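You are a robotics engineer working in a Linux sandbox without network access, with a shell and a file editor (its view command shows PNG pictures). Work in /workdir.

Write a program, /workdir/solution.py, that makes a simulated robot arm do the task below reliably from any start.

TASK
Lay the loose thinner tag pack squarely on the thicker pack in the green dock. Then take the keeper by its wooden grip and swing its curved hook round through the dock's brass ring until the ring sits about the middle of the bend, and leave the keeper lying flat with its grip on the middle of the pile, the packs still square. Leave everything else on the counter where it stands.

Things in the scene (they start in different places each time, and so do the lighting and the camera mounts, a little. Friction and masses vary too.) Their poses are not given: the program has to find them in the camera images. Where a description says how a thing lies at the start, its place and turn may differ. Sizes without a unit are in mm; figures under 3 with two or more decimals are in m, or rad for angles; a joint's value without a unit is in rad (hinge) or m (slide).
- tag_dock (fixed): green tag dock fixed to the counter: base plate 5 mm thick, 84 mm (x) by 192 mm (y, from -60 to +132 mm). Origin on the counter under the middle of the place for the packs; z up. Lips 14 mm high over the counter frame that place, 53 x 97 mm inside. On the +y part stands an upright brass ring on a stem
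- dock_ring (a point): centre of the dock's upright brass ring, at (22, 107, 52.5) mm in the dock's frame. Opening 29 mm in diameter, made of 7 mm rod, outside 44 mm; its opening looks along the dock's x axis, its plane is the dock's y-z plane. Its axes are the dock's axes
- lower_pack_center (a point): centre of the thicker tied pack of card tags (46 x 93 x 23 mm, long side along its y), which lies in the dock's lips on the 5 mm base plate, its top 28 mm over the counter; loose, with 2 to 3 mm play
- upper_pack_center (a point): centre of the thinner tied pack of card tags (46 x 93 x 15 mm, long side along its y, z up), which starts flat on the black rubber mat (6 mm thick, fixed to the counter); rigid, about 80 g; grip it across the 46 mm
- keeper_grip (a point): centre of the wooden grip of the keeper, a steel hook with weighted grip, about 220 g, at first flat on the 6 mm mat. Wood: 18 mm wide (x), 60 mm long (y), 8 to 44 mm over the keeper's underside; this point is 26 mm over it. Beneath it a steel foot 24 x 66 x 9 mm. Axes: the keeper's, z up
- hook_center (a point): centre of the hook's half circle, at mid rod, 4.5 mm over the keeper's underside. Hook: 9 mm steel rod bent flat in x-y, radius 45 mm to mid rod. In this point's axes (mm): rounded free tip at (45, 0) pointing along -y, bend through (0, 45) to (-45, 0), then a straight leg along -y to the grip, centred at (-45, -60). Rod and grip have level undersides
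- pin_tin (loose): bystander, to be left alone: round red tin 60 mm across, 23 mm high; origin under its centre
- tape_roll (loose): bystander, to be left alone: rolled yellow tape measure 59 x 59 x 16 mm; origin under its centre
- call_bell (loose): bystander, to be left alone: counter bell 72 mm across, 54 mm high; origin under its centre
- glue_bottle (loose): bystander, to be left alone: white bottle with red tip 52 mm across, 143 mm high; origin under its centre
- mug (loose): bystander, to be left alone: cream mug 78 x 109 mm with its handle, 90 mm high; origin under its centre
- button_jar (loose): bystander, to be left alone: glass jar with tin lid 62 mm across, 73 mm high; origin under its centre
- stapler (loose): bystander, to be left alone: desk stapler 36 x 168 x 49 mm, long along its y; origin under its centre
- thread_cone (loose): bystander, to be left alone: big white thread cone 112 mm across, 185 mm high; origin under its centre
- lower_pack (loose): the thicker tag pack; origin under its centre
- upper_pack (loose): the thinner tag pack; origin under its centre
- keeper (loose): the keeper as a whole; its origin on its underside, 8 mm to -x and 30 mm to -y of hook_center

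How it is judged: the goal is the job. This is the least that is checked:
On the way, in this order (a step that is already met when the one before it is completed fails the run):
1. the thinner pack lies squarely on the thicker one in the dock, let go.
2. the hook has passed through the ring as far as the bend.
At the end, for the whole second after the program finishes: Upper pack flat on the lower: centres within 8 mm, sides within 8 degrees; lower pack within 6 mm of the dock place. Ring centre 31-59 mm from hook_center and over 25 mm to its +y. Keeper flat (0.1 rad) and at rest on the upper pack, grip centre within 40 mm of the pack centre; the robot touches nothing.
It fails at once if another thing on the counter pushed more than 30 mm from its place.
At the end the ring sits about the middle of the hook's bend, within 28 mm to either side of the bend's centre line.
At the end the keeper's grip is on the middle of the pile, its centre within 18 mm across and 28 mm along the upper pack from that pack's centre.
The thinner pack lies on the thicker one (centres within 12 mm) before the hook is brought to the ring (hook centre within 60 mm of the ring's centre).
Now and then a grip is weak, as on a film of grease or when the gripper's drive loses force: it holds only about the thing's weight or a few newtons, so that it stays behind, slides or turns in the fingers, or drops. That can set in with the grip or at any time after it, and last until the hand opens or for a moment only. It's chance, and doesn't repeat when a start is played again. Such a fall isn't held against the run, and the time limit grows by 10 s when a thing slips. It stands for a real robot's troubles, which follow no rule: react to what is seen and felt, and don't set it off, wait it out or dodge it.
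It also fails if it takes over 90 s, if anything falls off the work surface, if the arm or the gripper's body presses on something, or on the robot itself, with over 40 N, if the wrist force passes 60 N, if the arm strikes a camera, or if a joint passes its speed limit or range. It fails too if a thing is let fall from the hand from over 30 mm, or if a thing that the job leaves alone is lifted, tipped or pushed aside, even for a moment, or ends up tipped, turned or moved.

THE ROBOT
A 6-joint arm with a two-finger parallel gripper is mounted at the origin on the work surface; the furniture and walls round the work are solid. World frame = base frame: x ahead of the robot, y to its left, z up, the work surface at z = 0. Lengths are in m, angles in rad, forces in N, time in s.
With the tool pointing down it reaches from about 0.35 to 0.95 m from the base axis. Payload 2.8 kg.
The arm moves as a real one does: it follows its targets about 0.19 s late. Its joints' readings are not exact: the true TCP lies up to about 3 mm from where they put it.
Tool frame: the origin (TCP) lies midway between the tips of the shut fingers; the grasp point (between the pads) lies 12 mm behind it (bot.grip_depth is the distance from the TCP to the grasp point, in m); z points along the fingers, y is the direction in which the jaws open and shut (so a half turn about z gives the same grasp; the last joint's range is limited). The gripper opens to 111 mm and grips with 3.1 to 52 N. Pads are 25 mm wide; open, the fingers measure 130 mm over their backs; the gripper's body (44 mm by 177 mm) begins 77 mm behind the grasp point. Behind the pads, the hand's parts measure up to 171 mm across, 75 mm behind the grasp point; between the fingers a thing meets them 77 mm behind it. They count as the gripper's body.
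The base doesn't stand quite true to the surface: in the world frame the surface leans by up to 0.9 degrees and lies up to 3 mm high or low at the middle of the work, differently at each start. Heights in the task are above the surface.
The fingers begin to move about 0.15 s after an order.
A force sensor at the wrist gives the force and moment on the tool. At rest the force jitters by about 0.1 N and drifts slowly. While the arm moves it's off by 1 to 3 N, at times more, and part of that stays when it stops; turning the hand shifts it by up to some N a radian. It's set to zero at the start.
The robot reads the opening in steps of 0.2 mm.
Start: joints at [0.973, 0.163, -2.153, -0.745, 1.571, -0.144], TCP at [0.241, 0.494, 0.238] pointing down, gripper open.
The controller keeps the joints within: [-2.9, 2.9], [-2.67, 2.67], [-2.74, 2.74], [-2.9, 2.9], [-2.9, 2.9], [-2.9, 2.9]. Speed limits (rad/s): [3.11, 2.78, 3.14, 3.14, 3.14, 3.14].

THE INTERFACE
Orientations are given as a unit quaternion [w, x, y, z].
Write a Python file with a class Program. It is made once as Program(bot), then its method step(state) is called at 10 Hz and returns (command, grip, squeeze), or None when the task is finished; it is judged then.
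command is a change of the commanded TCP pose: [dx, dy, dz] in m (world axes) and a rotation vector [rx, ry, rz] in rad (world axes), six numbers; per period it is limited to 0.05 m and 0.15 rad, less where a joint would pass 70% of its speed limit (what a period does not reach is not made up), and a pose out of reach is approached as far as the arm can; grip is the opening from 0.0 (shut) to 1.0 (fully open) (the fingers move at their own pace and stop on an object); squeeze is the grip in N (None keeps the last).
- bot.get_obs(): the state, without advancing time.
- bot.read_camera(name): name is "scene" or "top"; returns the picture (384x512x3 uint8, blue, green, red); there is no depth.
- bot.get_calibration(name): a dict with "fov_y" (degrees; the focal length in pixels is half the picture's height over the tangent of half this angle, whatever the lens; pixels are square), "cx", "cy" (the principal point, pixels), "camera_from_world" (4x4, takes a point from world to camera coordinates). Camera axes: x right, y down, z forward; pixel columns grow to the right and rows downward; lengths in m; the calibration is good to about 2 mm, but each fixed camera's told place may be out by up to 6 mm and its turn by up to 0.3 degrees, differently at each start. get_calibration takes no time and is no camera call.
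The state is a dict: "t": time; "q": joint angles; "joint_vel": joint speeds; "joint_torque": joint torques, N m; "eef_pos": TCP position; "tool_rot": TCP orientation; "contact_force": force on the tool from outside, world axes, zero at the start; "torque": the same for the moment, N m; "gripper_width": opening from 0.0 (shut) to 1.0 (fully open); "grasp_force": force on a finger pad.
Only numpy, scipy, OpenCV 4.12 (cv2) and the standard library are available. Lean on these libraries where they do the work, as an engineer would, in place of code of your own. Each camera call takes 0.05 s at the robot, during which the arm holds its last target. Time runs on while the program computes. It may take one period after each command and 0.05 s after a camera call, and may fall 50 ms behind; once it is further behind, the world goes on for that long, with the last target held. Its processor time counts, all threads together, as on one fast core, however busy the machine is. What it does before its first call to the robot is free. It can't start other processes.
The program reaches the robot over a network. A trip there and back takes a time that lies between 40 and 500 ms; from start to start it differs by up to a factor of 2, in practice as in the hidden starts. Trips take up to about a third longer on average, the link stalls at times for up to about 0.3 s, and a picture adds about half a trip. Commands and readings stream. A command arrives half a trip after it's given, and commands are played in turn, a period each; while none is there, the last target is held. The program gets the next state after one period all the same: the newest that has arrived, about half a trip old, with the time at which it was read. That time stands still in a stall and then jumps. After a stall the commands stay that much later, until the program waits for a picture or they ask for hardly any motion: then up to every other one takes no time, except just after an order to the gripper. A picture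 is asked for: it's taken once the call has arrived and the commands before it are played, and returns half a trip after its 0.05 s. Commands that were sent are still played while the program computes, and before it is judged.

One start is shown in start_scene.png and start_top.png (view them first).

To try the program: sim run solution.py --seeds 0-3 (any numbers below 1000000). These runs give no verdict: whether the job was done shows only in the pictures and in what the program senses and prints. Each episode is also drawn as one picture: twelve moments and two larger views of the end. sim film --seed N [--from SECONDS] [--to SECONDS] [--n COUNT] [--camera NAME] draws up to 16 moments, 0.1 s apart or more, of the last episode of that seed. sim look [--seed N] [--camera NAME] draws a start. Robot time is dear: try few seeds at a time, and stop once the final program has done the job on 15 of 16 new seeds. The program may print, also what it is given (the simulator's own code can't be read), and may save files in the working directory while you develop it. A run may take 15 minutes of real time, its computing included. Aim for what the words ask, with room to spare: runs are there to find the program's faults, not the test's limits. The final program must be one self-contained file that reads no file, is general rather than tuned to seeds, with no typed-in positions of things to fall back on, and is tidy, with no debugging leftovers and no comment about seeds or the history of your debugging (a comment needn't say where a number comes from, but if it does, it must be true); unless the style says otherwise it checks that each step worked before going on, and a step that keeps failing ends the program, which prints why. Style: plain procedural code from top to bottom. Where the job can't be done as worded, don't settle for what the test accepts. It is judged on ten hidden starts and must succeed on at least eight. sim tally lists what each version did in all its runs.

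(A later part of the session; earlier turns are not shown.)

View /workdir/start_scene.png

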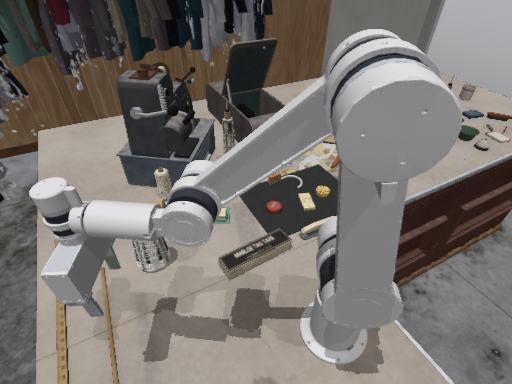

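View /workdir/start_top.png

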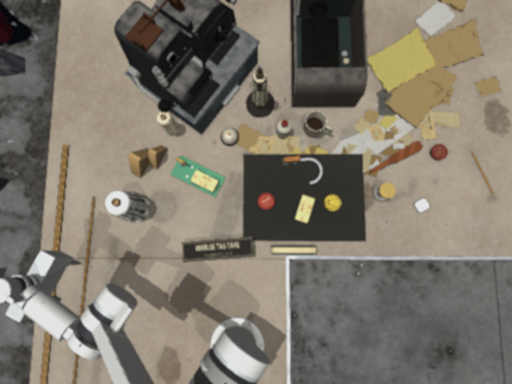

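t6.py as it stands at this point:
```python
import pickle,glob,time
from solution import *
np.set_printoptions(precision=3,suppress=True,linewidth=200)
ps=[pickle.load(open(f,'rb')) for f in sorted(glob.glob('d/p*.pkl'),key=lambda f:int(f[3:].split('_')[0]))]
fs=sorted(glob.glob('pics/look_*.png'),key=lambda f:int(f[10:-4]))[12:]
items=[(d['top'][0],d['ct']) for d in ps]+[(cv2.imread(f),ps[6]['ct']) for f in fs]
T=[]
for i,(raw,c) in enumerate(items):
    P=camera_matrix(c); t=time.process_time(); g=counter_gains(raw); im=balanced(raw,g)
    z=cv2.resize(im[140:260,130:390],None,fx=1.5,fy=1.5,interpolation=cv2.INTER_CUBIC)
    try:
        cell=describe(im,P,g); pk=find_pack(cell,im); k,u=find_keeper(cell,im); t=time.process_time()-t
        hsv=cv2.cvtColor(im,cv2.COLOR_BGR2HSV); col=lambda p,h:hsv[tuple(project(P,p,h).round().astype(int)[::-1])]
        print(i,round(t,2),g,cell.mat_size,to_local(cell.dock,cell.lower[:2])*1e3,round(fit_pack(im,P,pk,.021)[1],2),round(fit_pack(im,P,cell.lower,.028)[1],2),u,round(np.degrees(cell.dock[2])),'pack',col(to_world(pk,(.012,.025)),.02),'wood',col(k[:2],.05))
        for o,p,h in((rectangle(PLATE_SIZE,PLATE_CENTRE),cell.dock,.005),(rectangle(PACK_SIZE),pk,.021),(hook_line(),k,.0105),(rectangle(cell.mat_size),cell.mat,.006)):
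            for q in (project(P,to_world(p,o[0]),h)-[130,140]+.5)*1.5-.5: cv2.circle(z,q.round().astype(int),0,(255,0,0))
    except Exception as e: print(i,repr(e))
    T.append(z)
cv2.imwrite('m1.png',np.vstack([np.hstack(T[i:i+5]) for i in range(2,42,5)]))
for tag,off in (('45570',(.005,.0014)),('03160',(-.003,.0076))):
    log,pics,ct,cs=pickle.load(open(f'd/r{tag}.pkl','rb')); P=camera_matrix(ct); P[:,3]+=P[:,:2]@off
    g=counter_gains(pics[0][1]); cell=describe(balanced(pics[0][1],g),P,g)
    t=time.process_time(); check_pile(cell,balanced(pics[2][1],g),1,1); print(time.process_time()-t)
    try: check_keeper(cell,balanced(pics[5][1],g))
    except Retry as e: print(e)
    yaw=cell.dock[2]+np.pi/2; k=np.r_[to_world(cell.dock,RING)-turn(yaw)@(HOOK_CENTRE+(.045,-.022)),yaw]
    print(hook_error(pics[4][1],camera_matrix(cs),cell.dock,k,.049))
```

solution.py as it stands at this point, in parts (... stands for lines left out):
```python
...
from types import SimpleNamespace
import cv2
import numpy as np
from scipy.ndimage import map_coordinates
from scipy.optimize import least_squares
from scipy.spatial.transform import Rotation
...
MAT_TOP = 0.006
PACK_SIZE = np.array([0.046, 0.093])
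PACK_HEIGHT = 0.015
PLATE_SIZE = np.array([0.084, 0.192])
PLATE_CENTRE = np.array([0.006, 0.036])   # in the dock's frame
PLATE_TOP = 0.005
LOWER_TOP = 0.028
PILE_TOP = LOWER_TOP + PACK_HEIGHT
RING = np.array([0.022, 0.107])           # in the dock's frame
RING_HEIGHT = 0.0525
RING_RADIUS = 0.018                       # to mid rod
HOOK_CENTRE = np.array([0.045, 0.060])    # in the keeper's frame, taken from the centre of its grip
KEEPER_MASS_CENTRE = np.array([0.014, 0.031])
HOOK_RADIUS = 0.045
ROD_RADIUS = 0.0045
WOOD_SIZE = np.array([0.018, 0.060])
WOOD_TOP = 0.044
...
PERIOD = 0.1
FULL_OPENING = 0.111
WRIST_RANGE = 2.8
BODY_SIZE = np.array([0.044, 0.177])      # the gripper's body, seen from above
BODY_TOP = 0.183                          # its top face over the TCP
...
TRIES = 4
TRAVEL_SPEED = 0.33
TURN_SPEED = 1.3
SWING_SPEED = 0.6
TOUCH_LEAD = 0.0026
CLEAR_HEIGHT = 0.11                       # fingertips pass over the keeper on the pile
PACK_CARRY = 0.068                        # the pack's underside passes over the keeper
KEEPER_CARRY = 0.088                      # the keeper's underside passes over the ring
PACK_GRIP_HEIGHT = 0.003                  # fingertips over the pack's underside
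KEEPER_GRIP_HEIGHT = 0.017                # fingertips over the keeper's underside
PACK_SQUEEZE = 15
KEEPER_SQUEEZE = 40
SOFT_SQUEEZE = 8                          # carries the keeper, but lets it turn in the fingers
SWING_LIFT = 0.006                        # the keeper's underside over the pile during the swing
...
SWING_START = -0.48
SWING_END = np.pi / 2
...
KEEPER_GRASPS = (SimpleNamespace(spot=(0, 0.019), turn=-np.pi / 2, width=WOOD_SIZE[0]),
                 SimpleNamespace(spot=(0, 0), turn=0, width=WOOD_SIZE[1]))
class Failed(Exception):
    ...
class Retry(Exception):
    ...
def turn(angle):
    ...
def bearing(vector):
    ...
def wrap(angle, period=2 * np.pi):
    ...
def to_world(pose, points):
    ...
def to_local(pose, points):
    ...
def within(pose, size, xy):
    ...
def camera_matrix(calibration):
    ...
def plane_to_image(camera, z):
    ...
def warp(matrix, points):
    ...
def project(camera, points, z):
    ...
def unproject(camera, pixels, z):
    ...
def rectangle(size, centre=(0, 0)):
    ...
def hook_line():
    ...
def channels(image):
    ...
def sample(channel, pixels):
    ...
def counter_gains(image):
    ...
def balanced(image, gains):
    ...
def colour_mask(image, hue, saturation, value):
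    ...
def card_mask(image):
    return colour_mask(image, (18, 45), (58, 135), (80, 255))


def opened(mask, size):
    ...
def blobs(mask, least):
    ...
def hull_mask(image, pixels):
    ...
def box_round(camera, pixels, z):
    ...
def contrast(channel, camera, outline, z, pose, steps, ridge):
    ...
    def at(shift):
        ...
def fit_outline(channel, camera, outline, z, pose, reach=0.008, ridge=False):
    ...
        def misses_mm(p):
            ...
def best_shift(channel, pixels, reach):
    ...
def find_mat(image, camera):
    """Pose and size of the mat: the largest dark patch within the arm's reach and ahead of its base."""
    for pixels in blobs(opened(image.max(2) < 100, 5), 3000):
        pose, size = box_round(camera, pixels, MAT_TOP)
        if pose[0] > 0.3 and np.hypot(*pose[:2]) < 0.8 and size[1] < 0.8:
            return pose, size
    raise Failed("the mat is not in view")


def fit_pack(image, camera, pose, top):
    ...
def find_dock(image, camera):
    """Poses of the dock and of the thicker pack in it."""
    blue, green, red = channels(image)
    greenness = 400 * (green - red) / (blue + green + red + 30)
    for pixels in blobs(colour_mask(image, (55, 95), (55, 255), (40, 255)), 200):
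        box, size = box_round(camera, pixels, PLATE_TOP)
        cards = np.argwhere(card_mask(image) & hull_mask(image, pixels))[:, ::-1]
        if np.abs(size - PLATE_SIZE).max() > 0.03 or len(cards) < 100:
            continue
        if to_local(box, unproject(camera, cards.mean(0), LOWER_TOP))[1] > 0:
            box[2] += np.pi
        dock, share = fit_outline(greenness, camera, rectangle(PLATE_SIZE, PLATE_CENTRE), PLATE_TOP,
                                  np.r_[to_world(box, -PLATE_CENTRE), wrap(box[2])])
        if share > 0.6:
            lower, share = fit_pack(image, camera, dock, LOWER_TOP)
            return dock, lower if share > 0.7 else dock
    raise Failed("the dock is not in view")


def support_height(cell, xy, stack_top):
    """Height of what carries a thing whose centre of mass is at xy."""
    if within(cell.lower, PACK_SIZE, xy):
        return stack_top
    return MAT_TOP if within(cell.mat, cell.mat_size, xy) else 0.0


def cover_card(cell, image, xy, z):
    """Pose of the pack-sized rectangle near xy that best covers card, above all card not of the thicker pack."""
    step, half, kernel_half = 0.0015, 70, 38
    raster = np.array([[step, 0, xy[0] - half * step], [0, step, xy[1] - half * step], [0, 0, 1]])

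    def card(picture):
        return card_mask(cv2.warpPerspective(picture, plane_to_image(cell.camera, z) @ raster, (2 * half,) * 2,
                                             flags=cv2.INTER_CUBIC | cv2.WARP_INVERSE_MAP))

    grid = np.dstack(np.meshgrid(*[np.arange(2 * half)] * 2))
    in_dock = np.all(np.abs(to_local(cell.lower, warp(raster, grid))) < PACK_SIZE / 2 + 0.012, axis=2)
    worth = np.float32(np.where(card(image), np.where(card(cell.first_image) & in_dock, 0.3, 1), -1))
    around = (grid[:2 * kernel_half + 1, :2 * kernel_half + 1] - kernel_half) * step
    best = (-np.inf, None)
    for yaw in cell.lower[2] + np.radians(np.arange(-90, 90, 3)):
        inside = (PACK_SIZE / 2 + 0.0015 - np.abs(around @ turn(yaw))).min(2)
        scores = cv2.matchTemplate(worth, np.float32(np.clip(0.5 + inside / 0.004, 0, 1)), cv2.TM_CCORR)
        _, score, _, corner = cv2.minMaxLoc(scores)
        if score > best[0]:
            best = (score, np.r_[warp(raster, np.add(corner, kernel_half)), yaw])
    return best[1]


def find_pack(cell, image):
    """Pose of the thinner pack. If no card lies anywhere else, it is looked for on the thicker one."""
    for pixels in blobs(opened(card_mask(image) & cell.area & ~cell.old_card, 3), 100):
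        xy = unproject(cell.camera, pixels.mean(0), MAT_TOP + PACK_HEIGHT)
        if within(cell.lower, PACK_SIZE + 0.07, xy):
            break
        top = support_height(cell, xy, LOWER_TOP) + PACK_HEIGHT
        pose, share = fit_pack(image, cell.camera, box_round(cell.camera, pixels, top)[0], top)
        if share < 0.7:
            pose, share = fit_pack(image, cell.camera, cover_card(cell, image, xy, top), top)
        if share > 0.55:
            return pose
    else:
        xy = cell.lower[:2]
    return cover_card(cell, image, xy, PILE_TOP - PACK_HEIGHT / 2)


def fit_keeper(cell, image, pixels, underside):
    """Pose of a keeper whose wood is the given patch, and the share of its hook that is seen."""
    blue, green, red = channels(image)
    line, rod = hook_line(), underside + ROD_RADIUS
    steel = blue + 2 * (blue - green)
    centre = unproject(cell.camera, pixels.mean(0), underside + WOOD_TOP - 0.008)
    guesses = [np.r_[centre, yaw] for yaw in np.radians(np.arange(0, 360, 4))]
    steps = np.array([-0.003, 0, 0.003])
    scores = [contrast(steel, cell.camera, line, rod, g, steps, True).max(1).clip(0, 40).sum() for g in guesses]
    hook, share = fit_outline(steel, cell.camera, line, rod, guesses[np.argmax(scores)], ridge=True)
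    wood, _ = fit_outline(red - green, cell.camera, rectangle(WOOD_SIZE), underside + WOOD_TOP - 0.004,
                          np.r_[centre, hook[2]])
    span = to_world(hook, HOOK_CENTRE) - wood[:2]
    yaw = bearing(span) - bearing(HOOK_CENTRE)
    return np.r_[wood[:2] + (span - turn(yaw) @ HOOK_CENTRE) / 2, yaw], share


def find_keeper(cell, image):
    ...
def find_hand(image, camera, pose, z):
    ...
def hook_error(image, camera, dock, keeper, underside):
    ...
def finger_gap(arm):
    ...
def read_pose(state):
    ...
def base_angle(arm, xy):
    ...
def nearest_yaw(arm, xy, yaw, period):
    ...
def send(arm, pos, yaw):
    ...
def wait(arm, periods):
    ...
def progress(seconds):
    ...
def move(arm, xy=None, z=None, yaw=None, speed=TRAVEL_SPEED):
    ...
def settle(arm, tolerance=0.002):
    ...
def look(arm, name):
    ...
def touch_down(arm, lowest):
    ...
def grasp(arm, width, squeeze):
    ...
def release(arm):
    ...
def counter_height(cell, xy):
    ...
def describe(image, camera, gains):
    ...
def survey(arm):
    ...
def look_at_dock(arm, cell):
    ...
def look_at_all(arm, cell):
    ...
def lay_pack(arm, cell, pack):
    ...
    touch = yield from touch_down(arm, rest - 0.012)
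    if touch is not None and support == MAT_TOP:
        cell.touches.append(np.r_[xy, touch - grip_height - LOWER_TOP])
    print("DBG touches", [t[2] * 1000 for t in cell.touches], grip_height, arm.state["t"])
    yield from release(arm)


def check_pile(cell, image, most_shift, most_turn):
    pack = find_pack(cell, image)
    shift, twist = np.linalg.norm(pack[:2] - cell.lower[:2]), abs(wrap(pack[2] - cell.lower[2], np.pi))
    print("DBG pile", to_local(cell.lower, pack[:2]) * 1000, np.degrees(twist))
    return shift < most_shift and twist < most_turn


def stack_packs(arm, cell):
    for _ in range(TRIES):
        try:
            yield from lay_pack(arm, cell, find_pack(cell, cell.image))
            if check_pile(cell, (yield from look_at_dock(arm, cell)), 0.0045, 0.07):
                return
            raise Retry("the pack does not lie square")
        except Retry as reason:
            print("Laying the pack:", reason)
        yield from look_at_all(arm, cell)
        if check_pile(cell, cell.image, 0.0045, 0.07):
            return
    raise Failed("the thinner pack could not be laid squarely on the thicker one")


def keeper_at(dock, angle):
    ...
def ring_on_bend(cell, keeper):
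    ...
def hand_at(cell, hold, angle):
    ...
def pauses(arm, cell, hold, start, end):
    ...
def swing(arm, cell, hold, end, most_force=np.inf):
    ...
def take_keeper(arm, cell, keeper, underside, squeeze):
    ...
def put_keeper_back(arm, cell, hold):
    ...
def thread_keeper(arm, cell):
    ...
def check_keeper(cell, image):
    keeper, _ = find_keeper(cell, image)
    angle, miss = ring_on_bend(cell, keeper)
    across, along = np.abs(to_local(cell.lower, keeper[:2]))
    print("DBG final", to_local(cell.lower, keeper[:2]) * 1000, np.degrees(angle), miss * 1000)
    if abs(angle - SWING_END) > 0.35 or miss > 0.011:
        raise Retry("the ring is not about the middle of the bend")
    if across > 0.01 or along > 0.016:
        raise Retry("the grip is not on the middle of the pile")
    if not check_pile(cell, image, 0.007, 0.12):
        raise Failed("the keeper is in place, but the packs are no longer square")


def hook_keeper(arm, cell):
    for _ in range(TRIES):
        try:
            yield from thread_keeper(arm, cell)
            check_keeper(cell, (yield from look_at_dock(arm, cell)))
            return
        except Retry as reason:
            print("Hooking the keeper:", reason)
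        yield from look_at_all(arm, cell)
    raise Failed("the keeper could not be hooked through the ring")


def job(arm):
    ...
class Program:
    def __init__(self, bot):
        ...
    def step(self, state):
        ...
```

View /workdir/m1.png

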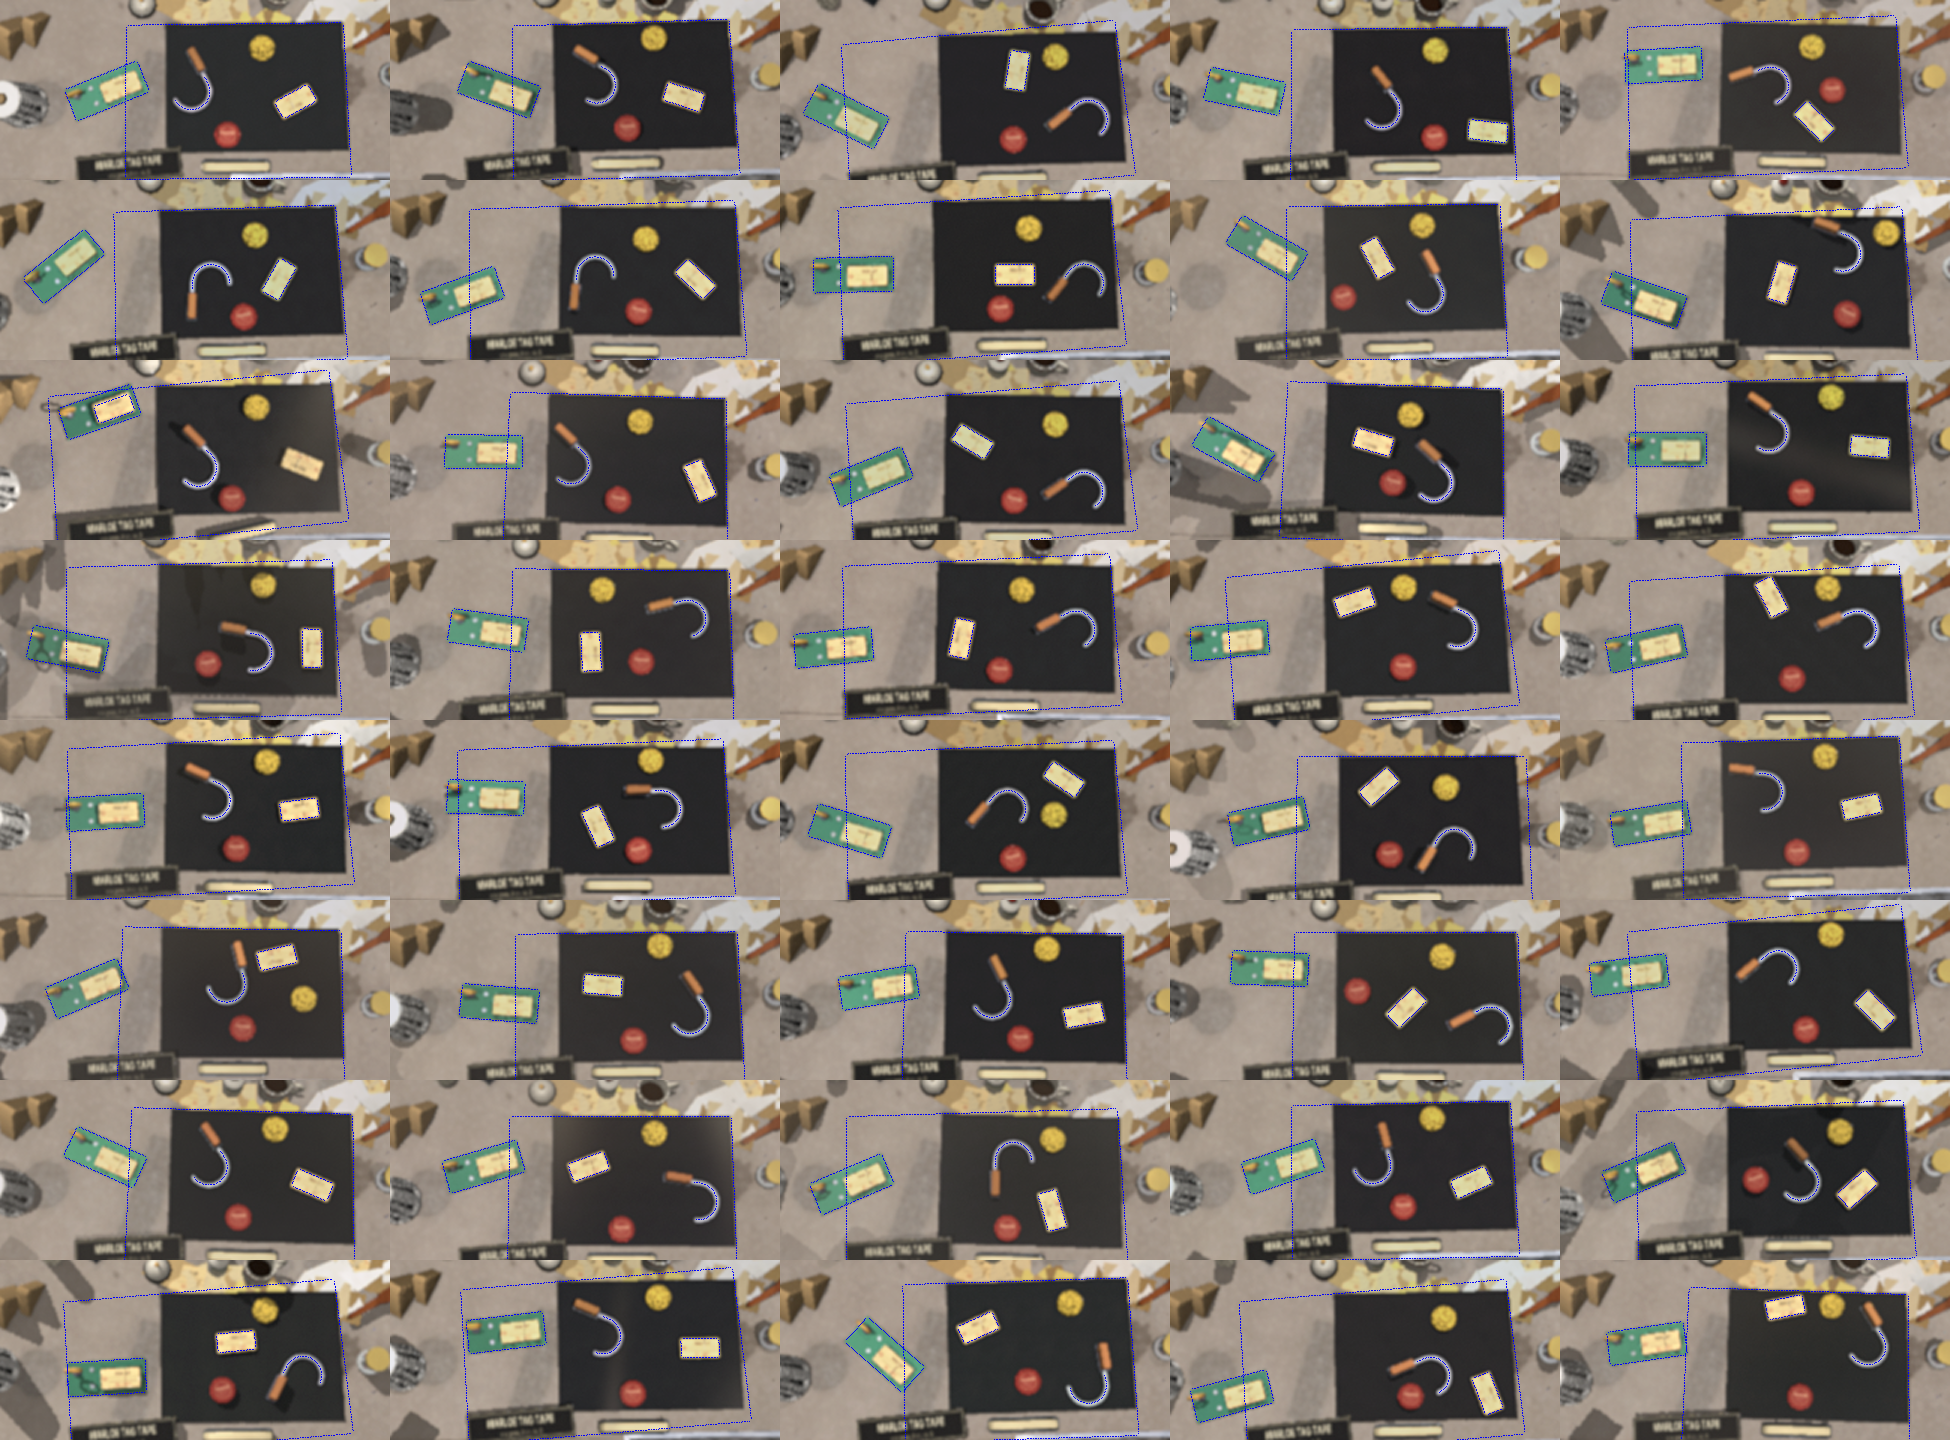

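```bash
cd /workdir; python3 - <<'E'
s=open('solution.py').read()
s=s.replace('''    return colour_mask(image, (18, 45), (58, 135), (80, 255))
''','''    blue, green, red = channels(image)
    return (green > 70) & (blue < 0.84 * green) & (blue > 0.54 * green) & (np.abs(red - green) < 0.17 * green)
''')
s=s.replace('''    for pixels in blobs(opened(image.max(2) < 100, 5), 3000):
        pose, size = box_round(camera, pixels, MAT_TOP)
        if pose[0] > 0.3 and np.hypot(*pose[:2]) < 0.8 and size[1] < 0.8:
            return pose, size
''','''    dark = image.max(2) < 100
    broad = opened(dark, 13)
    for pixels in blobs(opened(dark, 5), 3000):
        xy = unproject(camera, pixels.mean(0), MAT_TOP)
        if xy[0] > 0.3 and np.hypot(*xy) < 0.8:
            return box_round(camera, pixels[broad[pixels[:, 1], pixels[:, 0]]], MAT_TOP)
''')
s=s.replace("return dock, lower if share > 0.7 else dock","return dock, lower if share > 0.5 else dock")
s=s.replace('''def cover_card(cell, image, xy, z):''','''def cover_card(cell, image, xy, z=PILE_TOP - PACK_HEIGHT / 2):''')
s=s.replace("    return cover_card(cell, image, xy, PILE_TOP - PACK_HEIGHT / 2)","    return cover_card(cell, image, xy)")
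s=s.replace('''def check_pile(cell, image, most_shift, most_turn):
    pack = find_pack(cell, image)
''','''def lies_square(cell, pack, most_shift=0.0045, most_turn=0.07):
''')
s=s.replace('''    for _ in range(TRIES):
        try:
            yield from lay_pack(arm, cell, find_pack(cell, cell.image))
            if check_pile(cell, (yield from look_at_dock(arm, cell)), 0.0045, 0.07):
''','''    pack = find_pack(cell, cell.image)
    if within(cell.lower, PACK_SIZE, pack[:2]):
        raise Failed("the thinner pack is not in view")
    for _ in range(TRIES):
        try:
            yield from lay_pack(arm, cell, pack)
            image = yield from look_at_dock(arm, cell)
            if lies_square(cell, cover_card(cell, image, cell.lower[:2])):
''')
s=s.replace('''        if check_pile(cell, cell.image, 0.0045, 0.07):
''','''        pack = find_pack(cell, cell.image)
        if lies_square(cell, pack):
''')
s=s.replace("if not check_pile(cell, image, 0.007, 0.12):","if not lies_square(cell, cover_card(cell, image, cell.lower[:2]), 0.007, 0.12):")
open('solution.py','w').write(s)
s=open('t6.py').read()
s=s.replace("check_pile(cell,balanced(pics[2][1],g),1,1)","lies_square(cell,cover_card(cell,balanced(pics[2][1],g),cell.lower[:2]))")
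open('t6.py','w').write(s)
E
python3 t6.py | cut -c1-90
```

View /workdir/m1.png

```text
0 0.09 [1.053 0.987 0.988] [0.37  0.452] [ 0.333 -0.69 ] 0.88 0.72 0.006 30 pack [ 23  80 
1 0.13 [0.958 0.938 0.954] [0.365 0.456] [0.962 1.602] 1.0 0.91 0.006 -25 pack [ 22  81 23
2 0.12 [0.965 0.956 0.971] [0.315 0.444] [-0.557  0.094] 1.0 0.82 0.006 22 pack [ 22  84 2
3 0.1 [0.926 0.894 0.902] [0.371 0.453] [0.319 0.315] 1.0 1.0 0.006 -21 pack [ 22  82 221]
4 0.12 [0.868 0.84  0.856] [0.372 0.451] [0.735 0.613] 0.94 1.0 0.006 -28 pack [ 26  62 21
5 0.13 [0.932 0.894 0.888] [0.316 0.441] [-0.406  0.031] 1.0 1.0 0.006 -13 pack [ 32  57 2
6 0.11 [1.03  1.02  1.044] [0.373 0.456] [1.789 0.901] 0.69 1.0 0.006 4 pack [ 27  76 233]
7 0.13 [0.92  0.864 0.843] [0.373 0.449] [ 1.946 -0.308] 1.0 0.78 0.006 38 pack [ 33  54 2
8 0.09 [0.958 0.927 0.933] [0.315 0.442] [1.106 1.407] 0.85 0.76 0.006 21 pack [ 26  68 23
9 0.12 [1.038 1.02  1.031] [0.374 0.446] [-0.544  0.28 ] 0.84 0.69 0.006 1 pack [ 23  89 2
10 0.09 [0.958 0.933 0.933] [0.314 0.442] [ 0.514 -0.243] 0.96 0.96 0.006 -31 pack [ 24  7
11 0.14 [1.    0.981 0.988] [0.369 0.457] [-0.521  1.691] 1.0 0.57 0.006 -18 pack [ 24  77
12 0.19 [1.113 1.086 1.107] [0.368 0.687] [-0.275 -1.374] 1.0 1.0 0.006 20 pack [ 21  91 2
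13 0.09 [0.986 0.968 0.994] [0.359 0.458] [1.311 0.859] 0.9 1.0 0.006 1 pack [ 21  84 242]
14 0.1 [0.885 0.859 0.851] [0.37  0.457] [1.088 2.203] 0.97 0.82 0.006 23 pack [ 28  60 21
15 0.1 [1.16  1.094 1.085] [0.372 0.454] [1.263 0.172] 0.94 0.78 0.006 -27 pack [ 23  84 2
16 0.13 [0.945 0.938 0.949] [0.383 0.463] [0.188 0.548] 1.0 0.84 0.006 1 pack [ 27  70 216
17 0.09 [0.972 0.938 0.943] [0.373 0.45 ] [ 0.239 -1.205] 0.91 1.0 0.006 -10 pack [ 24  73
18 0.09 [0.958 0.956 0.982] [0.367 0.459] [1.262 0.724] 1.0 0.81 0.006 -6 pack [ 22  85 23
19 0.12 [1.053 1.02  1.044] [0.364 0.454] [1.078 0.116] 0.85 1.0 0.006 7 pack [ 22  86 249
20 0.14 [0.92  0.927 0.96 ] [0.381 0.46 ] [-0.047  0.071] 1.0 1.0 0.006 7 pack [ 21  82 23
21 0.1 [1.    0.962 0.96 ] [0.366 0.457] [ 0.08  -0.588] 0.97 0.94 0.006 14 pack [ 23  80 
22 0.12 [1.053 1.056 1.078] [0.315 0.443] [1.366 0.925] 0.85 1.0 0.006 5 pack [ 23  89 253
23 0.13 [0.939 0.905 0.927] [0.375 0.455] [ 1.674 -0.65 ] 1.0 0.88 0.006 -1 pack [ 24  70 
24 0.12 [0.958 0.962 1.   ] [0.374 0.456] [0.979 0.783] 0.84 1.0 0.006 -15 pack [ 25  77 2
25 0.09 [0.89  0.899 0.938] [0.369 0.461] [1.164 0.102] 1.0 0.82 0.006 14 pack [ 22  81 22
26 0.14 [0.986 0.944 0.938] [0.371 0.461] [0.121 1.515] 1.0 1.0 0.006 11 pack [ 26  73 227
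27 0.1 [0.979 0.938 0.954] [0.372 0.46 ] [-0.137 -1.705] 1.0 0.91 0.006 24 pack [ 22  88 2
28 0.13 [0.965 0.921 0.922] [0.373 0.459] [1.392 0.614] 0.94 0.76 0.006 -3 pack [ 24  77 2
29 0.13 [1.007 0.974 0.994] [0.371 0.452] [ 0.373 -0.347] 0.96 1.0 0.006 11 pack [ 25  78 
30 0.13 [1.    0.981 0.994] [0.37  0.463] [ 2.472 -1.646] 1.0 1.0 0.006 -1 pack [ 24  82 2
31 0.18 [0.896 0.879 0.883] [0.374 0.692] [0.656 2.33 ] 1.0 1.0 0.006 9 pack [ 28  58 220]
32 0.13 [0.939 0.921 0.943] [0.367 0.471] [1.111 2.053] 1.0 1.0 0.006 -23 pack [ 21  84 23
33 0.12 [1.    0.981 0.988] [0.366 0.459] [ 1.716 -0.964] 0.99 1.0 0.006 18 pack [ 23  83 
34 0.12 [0.979 0.968 0.994] [0.369 0.466] [0.48  0.671] 0.99 0.66 0.006 25 pack [ 24  75 2
35 0.12 [0.965 0.91  0.888] [0.372 0.454] [0.635 0.145] 1.0 0.88 0.006 20 pack [ 29  61 22
36 0.1 [1.038 1.    0.994] [0.328 0.449] [-0.25   0.615] 1.0 1.0 0.006 25 pack [ 23  87 23
37 0.1 [1.087 1.048 1.064] [0.377 0.458] [0.828 0.326] 1.0 1.0 0.006 5 pack [ 23  86 254] 
38 0.1 [1.007 0.968 0.971] [0.371 0.464] [1.504 0.   ] 1.0 1.0 0.006 8 pack [ 26  72 234] 
39 0.11 [1.007 1.    1.031] [0.376 0.472] [0.84  1.102] 1.0 0.97 0.006 -40 pack [ 22  84 2
40 0.11 [1.007 0.944 0.922] [0.377 0.455] [0.566 2.722] 1.0 0.91 0.006 16 pack [ 24  76 22
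41 0.11 [1.062 1.056 1.092] [0.366 0.457] [ 0.961 -1.006] 0.87 1.0 0.006 10 pack [ 22  90 
DBG pile [2.077 2.634] 0.0
0.07691452999999981
DBG final [-1.618 -2.731] 91.51073441327671 3.6116849600831697
DBG pile [2.077 2.634] 0.0
[-0.25  0.5 ]
DBG pile [-8.529  3.243] 0.0
0.07315128800000004
DBG final [ 1.655 -2.35 ] 96.0047694936231 0.4382865911657374
DBG pile [-10.58    2.703] 0.0
Traceback (most recent call last):
  File "/workdir/t6.py", line 24, in <module>
    try: check_keeper(cell,balanced(pics[5][1],g))
         ~~~~~~~~~~~~^^^^^^^^^^^^^^^^^^^^^^^^^^^^^
  File "/workdir/solution.py", line 728, in check_keeper
    raise Failed("the keeper is in place, but the packs are no longer square")
solution.Failed: the keeper is in place, but the packs are no longer square
```

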